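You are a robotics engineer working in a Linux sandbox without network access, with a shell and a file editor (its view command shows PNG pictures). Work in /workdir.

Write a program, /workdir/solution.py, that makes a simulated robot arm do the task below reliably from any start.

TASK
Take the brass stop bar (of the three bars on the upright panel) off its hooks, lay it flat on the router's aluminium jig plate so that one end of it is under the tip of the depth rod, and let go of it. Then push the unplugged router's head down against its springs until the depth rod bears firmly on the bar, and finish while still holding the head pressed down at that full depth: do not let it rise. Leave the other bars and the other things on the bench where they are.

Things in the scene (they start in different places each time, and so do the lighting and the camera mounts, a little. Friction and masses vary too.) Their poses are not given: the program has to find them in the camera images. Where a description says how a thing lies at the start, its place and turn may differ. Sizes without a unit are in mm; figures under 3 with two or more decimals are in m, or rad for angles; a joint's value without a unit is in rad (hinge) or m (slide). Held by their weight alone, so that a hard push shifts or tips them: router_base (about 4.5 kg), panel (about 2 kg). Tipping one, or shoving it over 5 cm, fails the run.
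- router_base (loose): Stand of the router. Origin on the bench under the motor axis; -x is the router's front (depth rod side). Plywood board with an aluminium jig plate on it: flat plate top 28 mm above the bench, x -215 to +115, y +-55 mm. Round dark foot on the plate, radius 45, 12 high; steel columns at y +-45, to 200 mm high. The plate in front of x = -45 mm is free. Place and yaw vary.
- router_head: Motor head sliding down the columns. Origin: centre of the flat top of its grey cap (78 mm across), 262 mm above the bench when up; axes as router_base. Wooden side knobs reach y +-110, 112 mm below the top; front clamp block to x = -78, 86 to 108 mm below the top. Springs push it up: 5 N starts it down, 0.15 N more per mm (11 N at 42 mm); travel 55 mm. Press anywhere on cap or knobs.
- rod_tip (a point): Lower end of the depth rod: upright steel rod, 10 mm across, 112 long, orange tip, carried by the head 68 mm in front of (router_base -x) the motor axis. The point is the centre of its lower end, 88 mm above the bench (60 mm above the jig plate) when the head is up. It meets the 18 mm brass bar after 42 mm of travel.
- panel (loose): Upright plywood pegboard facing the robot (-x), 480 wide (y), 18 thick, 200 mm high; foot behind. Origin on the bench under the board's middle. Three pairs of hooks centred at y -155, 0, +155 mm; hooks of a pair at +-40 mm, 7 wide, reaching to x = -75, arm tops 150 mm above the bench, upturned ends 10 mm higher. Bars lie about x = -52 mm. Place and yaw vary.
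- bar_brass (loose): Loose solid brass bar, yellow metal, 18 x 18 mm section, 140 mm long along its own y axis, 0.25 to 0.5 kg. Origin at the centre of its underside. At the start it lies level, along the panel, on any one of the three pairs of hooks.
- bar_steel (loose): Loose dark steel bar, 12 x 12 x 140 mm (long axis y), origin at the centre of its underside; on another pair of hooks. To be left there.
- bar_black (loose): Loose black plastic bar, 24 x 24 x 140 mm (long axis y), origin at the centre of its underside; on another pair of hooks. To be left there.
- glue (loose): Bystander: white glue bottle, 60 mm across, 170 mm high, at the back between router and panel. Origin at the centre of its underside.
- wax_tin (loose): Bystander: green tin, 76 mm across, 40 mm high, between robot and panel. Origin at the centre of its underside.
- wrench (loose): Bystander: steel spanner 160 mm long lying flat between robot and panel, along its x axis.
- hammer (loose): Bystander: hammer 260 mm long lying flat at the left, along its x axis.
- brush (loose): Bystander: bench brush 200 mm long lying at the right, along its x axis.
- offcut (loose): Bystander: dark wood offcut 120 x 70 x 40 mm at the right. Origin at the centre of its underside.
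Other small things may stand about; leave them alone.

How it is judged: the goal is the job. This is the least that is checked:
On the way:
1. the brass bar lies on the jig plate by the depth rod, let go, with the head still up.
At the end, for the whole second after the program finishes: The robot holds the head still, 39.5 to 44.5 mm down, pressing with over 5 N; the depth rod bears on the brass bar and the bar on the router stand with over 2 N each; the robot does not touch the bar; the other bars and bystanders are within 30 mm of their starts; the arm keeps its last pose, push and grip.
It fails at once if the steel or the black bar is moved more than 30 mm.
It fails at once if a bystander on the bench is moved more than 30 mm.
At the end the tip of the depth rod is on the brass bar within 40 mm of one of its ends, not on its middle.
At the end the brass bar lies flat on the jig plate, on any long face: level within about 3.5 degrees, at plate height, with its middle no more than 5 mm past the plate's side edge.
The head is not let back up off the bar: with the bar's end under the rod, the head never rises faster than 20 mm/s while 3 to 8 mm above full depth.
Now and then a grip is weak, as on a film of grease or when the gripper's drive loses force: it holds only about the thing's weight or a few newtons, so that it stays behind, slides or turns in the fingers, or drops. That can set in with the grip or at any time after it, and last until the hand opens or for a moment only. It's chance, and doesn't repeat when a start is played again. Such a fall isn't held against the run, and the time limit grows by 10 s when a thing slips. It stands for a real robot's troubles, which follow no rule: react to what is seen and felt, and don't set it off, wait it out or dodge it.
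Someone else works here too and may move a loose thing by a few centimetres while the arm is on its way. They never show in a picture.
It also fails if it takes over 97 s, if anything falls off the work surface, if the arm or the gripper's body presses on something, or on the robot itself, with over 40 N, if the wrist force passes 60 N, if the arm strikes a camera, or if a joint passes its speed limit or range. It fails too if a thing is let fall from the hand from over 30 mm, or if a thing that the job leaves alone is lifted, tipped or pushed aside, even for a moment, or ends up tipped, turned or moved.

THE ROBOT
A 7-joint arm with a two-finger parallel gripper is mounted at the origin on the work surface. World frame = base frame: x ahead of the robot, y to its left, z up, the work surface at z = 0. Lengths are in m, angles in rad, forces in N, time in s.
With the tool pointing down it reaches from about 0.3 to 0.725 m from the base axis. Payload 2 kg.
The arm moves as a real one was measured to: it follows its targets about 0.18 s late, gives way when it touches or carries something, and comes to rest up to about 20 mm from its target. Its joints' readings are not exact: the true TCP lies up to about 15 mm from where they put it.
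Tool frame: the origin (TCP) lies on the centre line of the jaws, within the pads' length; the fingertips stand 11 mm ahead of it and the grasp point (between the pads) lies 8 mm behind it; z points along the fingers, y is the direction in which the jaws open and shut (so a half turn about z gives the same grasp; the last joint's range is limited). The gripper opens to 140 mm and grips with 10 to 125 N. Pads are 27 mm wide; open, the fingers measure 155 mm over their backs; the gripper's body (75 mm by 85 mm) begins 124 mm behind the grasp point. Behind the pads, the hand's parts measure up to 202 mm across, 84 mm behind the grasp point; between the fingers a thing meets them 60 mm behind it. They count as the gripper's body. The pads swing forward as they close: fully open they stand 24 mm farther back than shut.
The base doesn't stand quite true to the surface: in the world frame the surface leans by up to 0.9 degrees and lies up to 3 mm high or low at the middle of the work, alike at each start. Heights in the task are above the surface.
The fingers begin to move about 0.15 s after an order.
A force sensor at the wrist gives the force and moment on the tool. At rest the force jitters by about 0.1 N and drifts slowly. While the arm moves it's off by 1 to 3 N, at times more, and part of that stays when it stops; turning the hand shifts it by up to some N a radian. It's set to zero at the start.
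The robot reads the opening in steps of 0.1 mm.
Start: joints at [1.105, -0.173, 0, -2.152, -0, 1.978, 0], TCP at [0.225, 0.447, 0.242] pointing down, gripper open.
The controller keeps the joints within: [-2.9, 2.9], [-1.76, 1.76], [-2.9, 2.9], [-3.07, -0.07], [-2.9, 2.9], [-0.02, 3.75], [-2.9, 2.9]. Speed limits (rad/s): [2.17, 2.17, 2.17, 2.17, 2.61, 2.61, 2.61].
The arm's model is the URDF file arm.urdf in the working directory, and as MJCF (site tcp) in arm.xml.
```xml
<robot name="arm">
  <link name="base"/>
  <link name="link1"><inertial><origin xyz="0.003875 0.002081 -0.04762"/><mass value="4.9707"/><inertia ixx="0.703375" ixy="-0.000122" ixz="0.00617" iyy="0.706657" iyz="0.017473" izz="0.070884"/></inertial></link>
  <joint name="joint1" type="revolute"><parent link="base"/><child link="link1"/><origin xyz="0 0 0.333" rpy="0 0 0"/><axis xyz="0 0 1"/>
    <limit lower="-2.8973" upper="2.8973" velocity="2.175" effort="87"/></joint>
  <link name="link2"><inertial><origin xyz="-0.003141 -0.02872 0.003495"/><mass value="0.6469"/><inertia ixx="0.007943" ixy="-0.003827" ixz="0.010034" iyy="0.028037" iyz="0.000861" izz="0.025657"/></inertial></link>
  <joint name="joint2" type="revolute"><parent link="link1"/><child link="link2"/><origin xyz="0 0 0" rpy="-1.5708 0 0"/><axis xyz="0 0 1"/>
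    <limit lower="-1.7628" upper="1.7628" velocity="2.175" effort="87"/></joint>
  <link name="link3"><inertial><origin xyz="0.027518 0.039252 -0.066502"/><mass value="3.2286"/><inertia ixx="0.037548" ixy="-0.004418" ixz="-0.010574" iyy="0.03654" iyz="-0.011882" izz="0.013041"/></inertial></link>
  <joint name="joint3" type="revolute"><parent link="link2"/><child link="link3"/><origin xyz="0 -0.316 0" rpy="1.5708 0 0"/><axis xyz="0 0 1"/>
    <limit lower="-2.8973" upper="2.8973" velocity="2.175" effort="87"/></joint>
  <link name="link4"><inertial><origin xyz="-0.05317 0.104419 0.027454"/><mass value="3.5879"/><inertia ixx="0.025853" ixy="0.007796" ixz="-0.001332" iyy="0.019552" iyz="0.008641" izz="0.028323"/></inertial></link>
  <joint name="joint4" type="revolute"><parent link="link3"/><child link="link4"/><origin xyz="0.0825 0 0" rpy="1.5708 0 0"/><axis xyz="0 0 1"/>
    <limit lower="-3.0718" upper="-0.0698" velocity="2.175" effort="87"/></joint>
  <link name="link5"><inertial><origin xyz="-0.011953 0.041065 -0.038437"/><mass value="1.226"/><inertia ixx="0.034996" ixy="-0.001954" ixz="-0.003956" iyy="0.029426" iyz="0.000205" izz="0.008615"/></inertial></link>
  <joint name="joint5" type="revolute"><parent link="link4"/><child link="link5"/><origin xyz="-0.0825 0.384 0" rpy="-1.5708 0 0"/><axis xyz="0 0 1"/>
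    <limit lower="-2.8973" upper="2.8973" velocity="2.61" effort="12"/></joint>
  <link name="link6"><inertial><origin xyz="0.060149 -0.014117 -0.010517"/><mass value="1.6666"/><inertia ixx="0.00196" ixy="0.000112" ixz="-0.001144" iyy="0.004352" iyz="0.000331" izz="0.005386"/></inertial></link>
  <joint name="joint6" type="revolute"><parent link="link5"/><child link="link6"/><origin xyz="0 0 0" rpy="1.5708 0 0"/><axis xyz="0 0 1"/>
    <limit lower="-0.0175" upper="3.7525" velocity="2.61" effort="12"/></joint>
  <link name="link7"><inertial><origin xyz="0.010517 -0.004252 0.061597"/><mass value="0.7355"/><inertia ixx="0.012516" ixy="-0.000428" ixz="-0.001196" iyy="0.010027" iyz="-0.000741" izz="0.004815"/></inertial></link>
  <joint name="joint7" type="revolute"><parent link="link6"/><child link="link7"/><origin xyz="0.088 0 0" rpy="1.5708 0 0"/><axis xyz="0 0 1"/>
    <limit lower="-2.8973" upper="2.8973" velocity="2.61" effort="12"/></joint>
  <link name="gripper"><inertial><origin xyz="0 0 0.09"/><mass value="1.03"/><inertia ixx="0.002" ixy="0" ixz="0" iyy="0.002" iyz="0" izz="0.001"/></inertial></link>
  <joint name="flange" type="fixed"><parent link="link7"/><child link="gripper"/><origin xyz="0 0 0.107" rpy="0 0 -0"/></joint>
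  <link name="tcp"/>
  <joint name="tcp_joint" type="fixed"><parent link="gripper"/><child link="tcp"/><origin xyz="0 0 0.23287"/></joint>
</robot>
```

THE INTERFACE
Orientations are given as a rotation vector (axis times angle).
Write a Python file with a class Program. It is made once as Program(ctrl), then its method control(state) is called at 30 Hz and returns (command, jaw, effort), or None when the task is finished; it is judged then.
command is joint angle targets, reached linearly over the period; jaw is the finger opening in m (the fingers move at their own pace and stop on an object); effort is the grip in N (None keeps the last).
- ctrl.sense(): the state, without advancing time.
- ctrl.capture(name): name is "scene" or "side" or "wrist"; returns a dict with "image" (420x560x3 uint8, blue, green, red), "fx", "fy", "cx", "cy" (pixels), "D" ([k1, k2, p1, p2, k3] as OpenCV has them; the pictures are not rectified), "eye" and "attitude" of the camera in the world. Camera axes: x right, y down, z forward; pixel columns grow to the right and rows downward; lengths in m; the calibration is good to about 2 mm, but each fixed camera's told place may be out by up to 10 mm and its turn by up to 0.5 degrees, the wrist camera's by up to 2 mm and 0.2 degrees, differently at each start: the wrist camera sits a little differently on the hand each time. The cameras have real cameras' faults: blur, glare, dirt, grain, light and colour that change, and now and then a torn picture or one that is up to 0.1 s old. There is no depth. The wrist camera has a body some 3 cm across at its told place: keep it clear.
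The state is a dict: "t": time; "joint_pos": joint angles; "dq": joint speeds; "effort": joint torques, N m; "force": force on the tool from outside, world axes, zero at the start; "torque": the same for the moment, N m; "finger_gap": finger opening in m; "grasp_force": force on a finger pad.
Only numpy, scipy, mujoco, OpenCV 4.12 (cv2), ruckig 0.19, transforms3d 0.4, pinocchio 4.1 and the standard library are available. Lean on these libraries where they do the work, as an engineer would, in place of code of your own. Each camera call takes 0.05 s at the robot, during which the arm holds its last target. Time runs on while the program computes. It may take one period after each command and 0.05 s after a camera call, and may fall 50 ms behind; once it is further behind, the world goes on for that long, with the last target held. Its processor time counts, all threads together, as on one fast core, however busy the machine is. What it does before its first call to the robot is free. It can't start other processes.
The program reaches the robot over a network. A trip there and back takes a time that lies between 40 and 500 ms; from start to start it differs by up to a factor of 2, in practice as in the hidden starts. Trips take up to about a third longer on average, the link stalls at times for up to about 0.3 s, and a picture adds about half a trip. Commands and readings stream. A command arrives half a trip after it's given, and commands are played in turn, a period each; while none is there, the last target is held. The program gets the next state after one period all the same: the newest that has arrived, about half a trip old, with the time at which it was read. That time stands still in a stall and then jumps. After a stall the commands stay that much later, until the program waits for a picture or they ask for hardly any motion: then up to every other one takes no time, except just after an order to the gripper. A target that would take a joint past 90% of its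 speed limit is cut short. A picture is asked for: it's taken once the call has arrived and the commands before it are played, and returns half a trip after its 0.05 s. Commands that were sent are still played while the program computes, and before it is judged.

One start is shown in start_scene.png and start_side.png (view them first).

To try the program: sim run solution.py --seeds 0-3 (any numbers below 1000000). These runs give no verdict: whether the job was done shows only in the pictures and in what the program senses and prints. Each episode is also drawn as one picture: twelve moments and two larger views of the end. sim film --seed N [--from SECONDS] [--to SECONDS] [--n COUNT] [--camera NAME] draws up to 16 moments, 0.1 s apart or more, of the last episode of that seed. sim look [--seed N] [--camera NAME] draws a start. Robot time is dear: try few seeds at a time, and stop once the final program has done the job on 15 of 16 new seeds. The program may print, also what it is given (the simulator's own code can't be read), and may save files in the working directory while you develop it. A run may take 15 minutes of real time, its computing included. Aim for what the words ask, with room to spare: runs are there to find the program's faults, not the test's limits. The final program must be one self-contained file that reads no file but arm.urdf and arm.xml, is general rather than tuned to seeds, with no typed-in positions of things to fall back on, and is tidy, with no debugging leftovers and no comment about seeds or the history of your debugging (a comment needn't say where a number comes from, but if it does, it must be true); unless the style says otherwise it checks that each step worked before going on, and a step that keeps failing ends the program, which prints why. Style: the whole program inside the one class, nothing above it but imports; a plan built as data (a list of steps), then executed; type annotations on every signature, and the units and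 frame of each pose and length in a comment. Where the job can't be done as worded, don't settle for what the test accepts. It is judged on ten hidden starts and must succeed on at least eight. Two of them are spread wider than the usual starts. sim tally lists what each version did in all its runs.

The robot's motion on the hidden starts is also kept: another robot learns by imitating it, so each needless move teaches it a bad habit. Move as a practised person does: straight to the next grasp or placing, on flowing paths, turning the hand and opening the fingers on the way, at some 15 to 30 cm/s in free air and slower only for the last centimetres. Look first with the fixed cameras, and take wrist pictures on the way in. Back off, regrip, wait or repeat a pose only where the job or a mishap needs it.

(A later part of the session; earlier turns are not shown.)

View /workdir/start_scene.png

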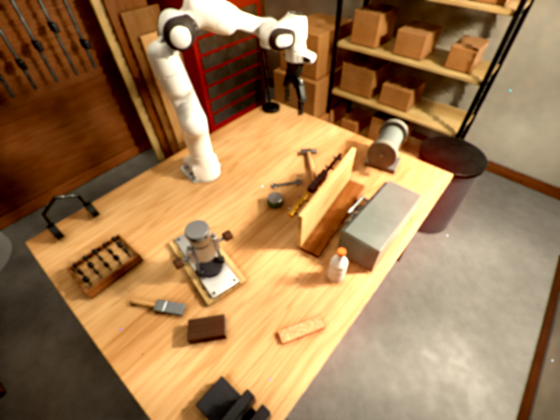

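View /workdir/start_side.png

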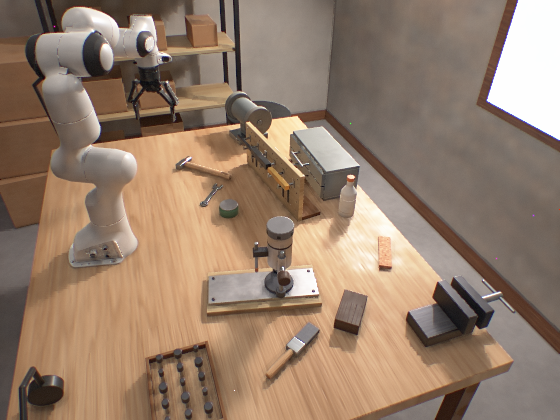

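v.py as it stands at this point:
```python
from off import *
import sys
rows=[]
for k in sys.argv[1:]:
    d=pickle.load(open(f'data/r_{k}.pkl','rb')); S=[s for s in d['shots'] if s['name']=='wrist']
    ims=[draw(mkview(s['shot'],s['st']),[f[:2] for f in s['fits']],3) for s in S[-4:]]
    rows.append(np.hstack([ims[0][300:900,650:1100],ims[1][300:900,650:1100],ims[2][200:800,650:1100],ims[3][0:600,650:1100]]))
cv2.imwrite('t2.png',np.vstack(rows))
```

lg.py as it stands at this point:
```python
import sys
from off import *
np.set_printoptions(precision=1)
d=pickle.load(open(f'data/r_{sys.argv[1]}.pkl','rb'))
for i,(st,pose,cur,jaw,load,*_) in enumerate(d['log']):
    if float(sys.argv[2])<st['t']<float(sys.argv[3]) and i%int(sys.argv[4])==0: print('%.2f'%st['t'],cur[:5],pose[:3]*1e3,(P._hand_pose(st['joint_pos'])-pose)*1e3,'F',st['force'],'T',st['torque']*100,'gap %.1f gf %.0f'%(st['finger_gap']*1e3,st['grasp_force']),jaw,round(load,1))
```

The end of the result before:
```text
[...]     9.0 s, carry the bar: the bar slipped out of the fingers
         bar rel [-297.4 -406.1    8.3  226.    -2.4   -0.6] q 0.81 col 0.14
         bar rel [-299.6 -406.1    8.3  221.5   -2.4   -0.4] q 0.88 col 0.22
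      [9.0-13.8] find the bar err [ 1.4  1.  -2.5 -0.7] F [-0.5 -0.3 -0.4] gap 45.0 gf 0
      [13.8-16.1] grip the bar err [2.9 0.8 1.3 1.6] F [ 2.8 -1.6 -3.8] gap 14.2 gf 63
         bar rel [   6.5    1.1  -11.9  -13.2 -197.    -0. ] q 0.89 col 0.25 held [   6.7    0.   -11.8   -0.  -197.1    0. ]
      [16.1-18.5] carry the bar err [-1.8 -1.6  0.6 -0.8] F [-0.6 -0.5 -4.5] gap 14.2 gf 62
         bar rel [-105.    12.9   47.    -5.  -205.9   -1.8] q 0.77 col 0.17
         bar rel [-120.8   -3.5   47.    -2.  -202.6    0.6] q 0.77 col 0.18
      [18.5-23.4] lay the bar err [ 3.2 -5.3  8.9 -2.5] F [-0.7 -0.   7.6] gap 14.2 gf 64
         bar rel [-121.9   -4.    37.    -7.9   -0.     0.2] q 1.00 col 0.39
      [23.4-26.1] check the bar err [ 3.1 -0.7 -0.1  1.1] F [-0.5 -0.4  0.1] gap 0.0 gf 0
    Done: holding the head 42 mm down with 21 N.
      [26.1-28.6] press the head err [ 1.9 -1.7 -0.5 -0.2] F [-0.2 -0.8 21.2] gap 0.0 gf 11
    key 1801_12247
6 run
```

```bash
cd /workdir; python v.py 1482_12323 1801_12247; python lg.py 1482_12323 28.2 29.7 3; sim tally | tail -8
```

View /workdir/t2.png

```text
28.63 lay t [ 550.1 -191.9   42.9] [ 1.3  0.5  0.6  0.8 -1.9 -0.1] F [ 0.3  0.2 -0.1] T [12.9 28.8 -2. ] gap 14.5 gf 62 0.045 0.0
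28.73 lay t [ 550.1 -191.9   42.9] [ 1.3  0.5  0.6  0.8 -1.9 -0.1] F [0.3 0.  0. ] T [12.8 28.4 -2.9] gap 14.5 gf 62 0.045 0.0
28.80 lay t [ 550.1 -191.9   42.9] [ 1.3  0.4  0.6  0.8 -1.9 -0.1] F [ 0.2 -0.2 -0.1] T [13.3 28.1 -2. ] gap 14.5 gf 62 0.045 0.0
28.94 check [ 550.  -191.9   43.3] [ 1.2  0.5 -0.1  0.8 -1.6 -0.1] F [ 0.7 -0.4 -0.5] T [ 1.7 10.7 -2.6] gap 22.4 gf 0 0.045 0.0
29.05 check [ 549.7 -191.8   46.2] [ 1.8  0.2 -3.   0.8 -1.9 -0.1] F [ 0.2 -0.3  0. ] T [ 2.6 11.2 -2.2] gap 44.6 gf 0 0.045 0.0
29.15 check [ 548.9 -191.4   54. ] [  3.   -0.3 -10.5   0.8  -2.7   0. ] F [ 0.5 -0.6  0. ] T [ 1.9  9.4 -2.2] gap 45.0 gf 0 0.045 0.0
29.23 check [ 547.6 -190.7   67.7] [  4.5  -1.  -24.    0.8  -3.1   0. ] F [ 0.4 -0.3 -0. ] T [ 2.2  9.1 -2.2] gap 45.0 gf 0 0.045 0.0
29.35 check [ 545.6 -189.8   87.4] [  6.8  -2.1 -43.4   0.7  -3.6   0.1] F [ 0.3 -0.5 -0.1] T [ 3.3 11.1 -0.8] gap 45.0 gf 0 0.045 0.0
29.41 check [ 544.1 -189.   112.1] [  8.7  -3.  -67.8   0.8  -1.8   0.2] F [ 0.5 -0.3 -0.2] T [ 3.  10.3 -1.6] gap 45.0 gf 0 0.045 0.0
29.52 check [ 544.2 -189.   139.6] [  9.1  -3.2 -92.6   0.8   7.7  -0.2] F [ 1.  -0.3 -1.2] T [ 1.2  9.4 -1.9] gap 45.0 gf 0 0.045 0.0
29.65 check [ 545.7 -189.6  167.6] [   7.5   -2.6 -110.1    0.8   22.6   -0.9] F [ 0.4 -0.2 -1.8] T [ 1.   7.1 -2.5] gap 45.0 gf 0 0.0 0.0
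version 4, dev.py: 4 runs, on seeds 0-3; peak wrist force 2 N, highest fall 0 mm, largest shift of a thing to be left alone 0 mm
version 5, dev.py: 4 runs, on seeds 0-3; peak wrist force 26 N, highest fall 6 mm, largest shift of a thing to be left alone 0 mm
version 6, dev.py: 6 runs, on seeds 4-9; peak wrist force 26 N, highest fall 0 mm, largest shift of a thing to be left alone 0 mm
version 7, dev.py: 4 runs, on seeds 10-13; peak wrist force 24 N, highest fall 162 mm, largest shift of a thing to be left alone 42 mm
version 8, dev.py: 4 runs, on seeds 10-13; peak wrist force 22 N, highest fall 180 mm, largest shift of a thing to be left alone 214 mm
version 9, dev.py: 8 runs, on seeds 14-21; peak wrist force 22 N, highest fall 0 mm, largest shift of a thing to be left alone 0 mm
version 10, dev.py: 6 runs, on seeds 4-9; peak wrist force 24 N, highest fall 180 mm, largest shift of a thing to be left alone 2 mm
The program as it stands hasn't run.
```

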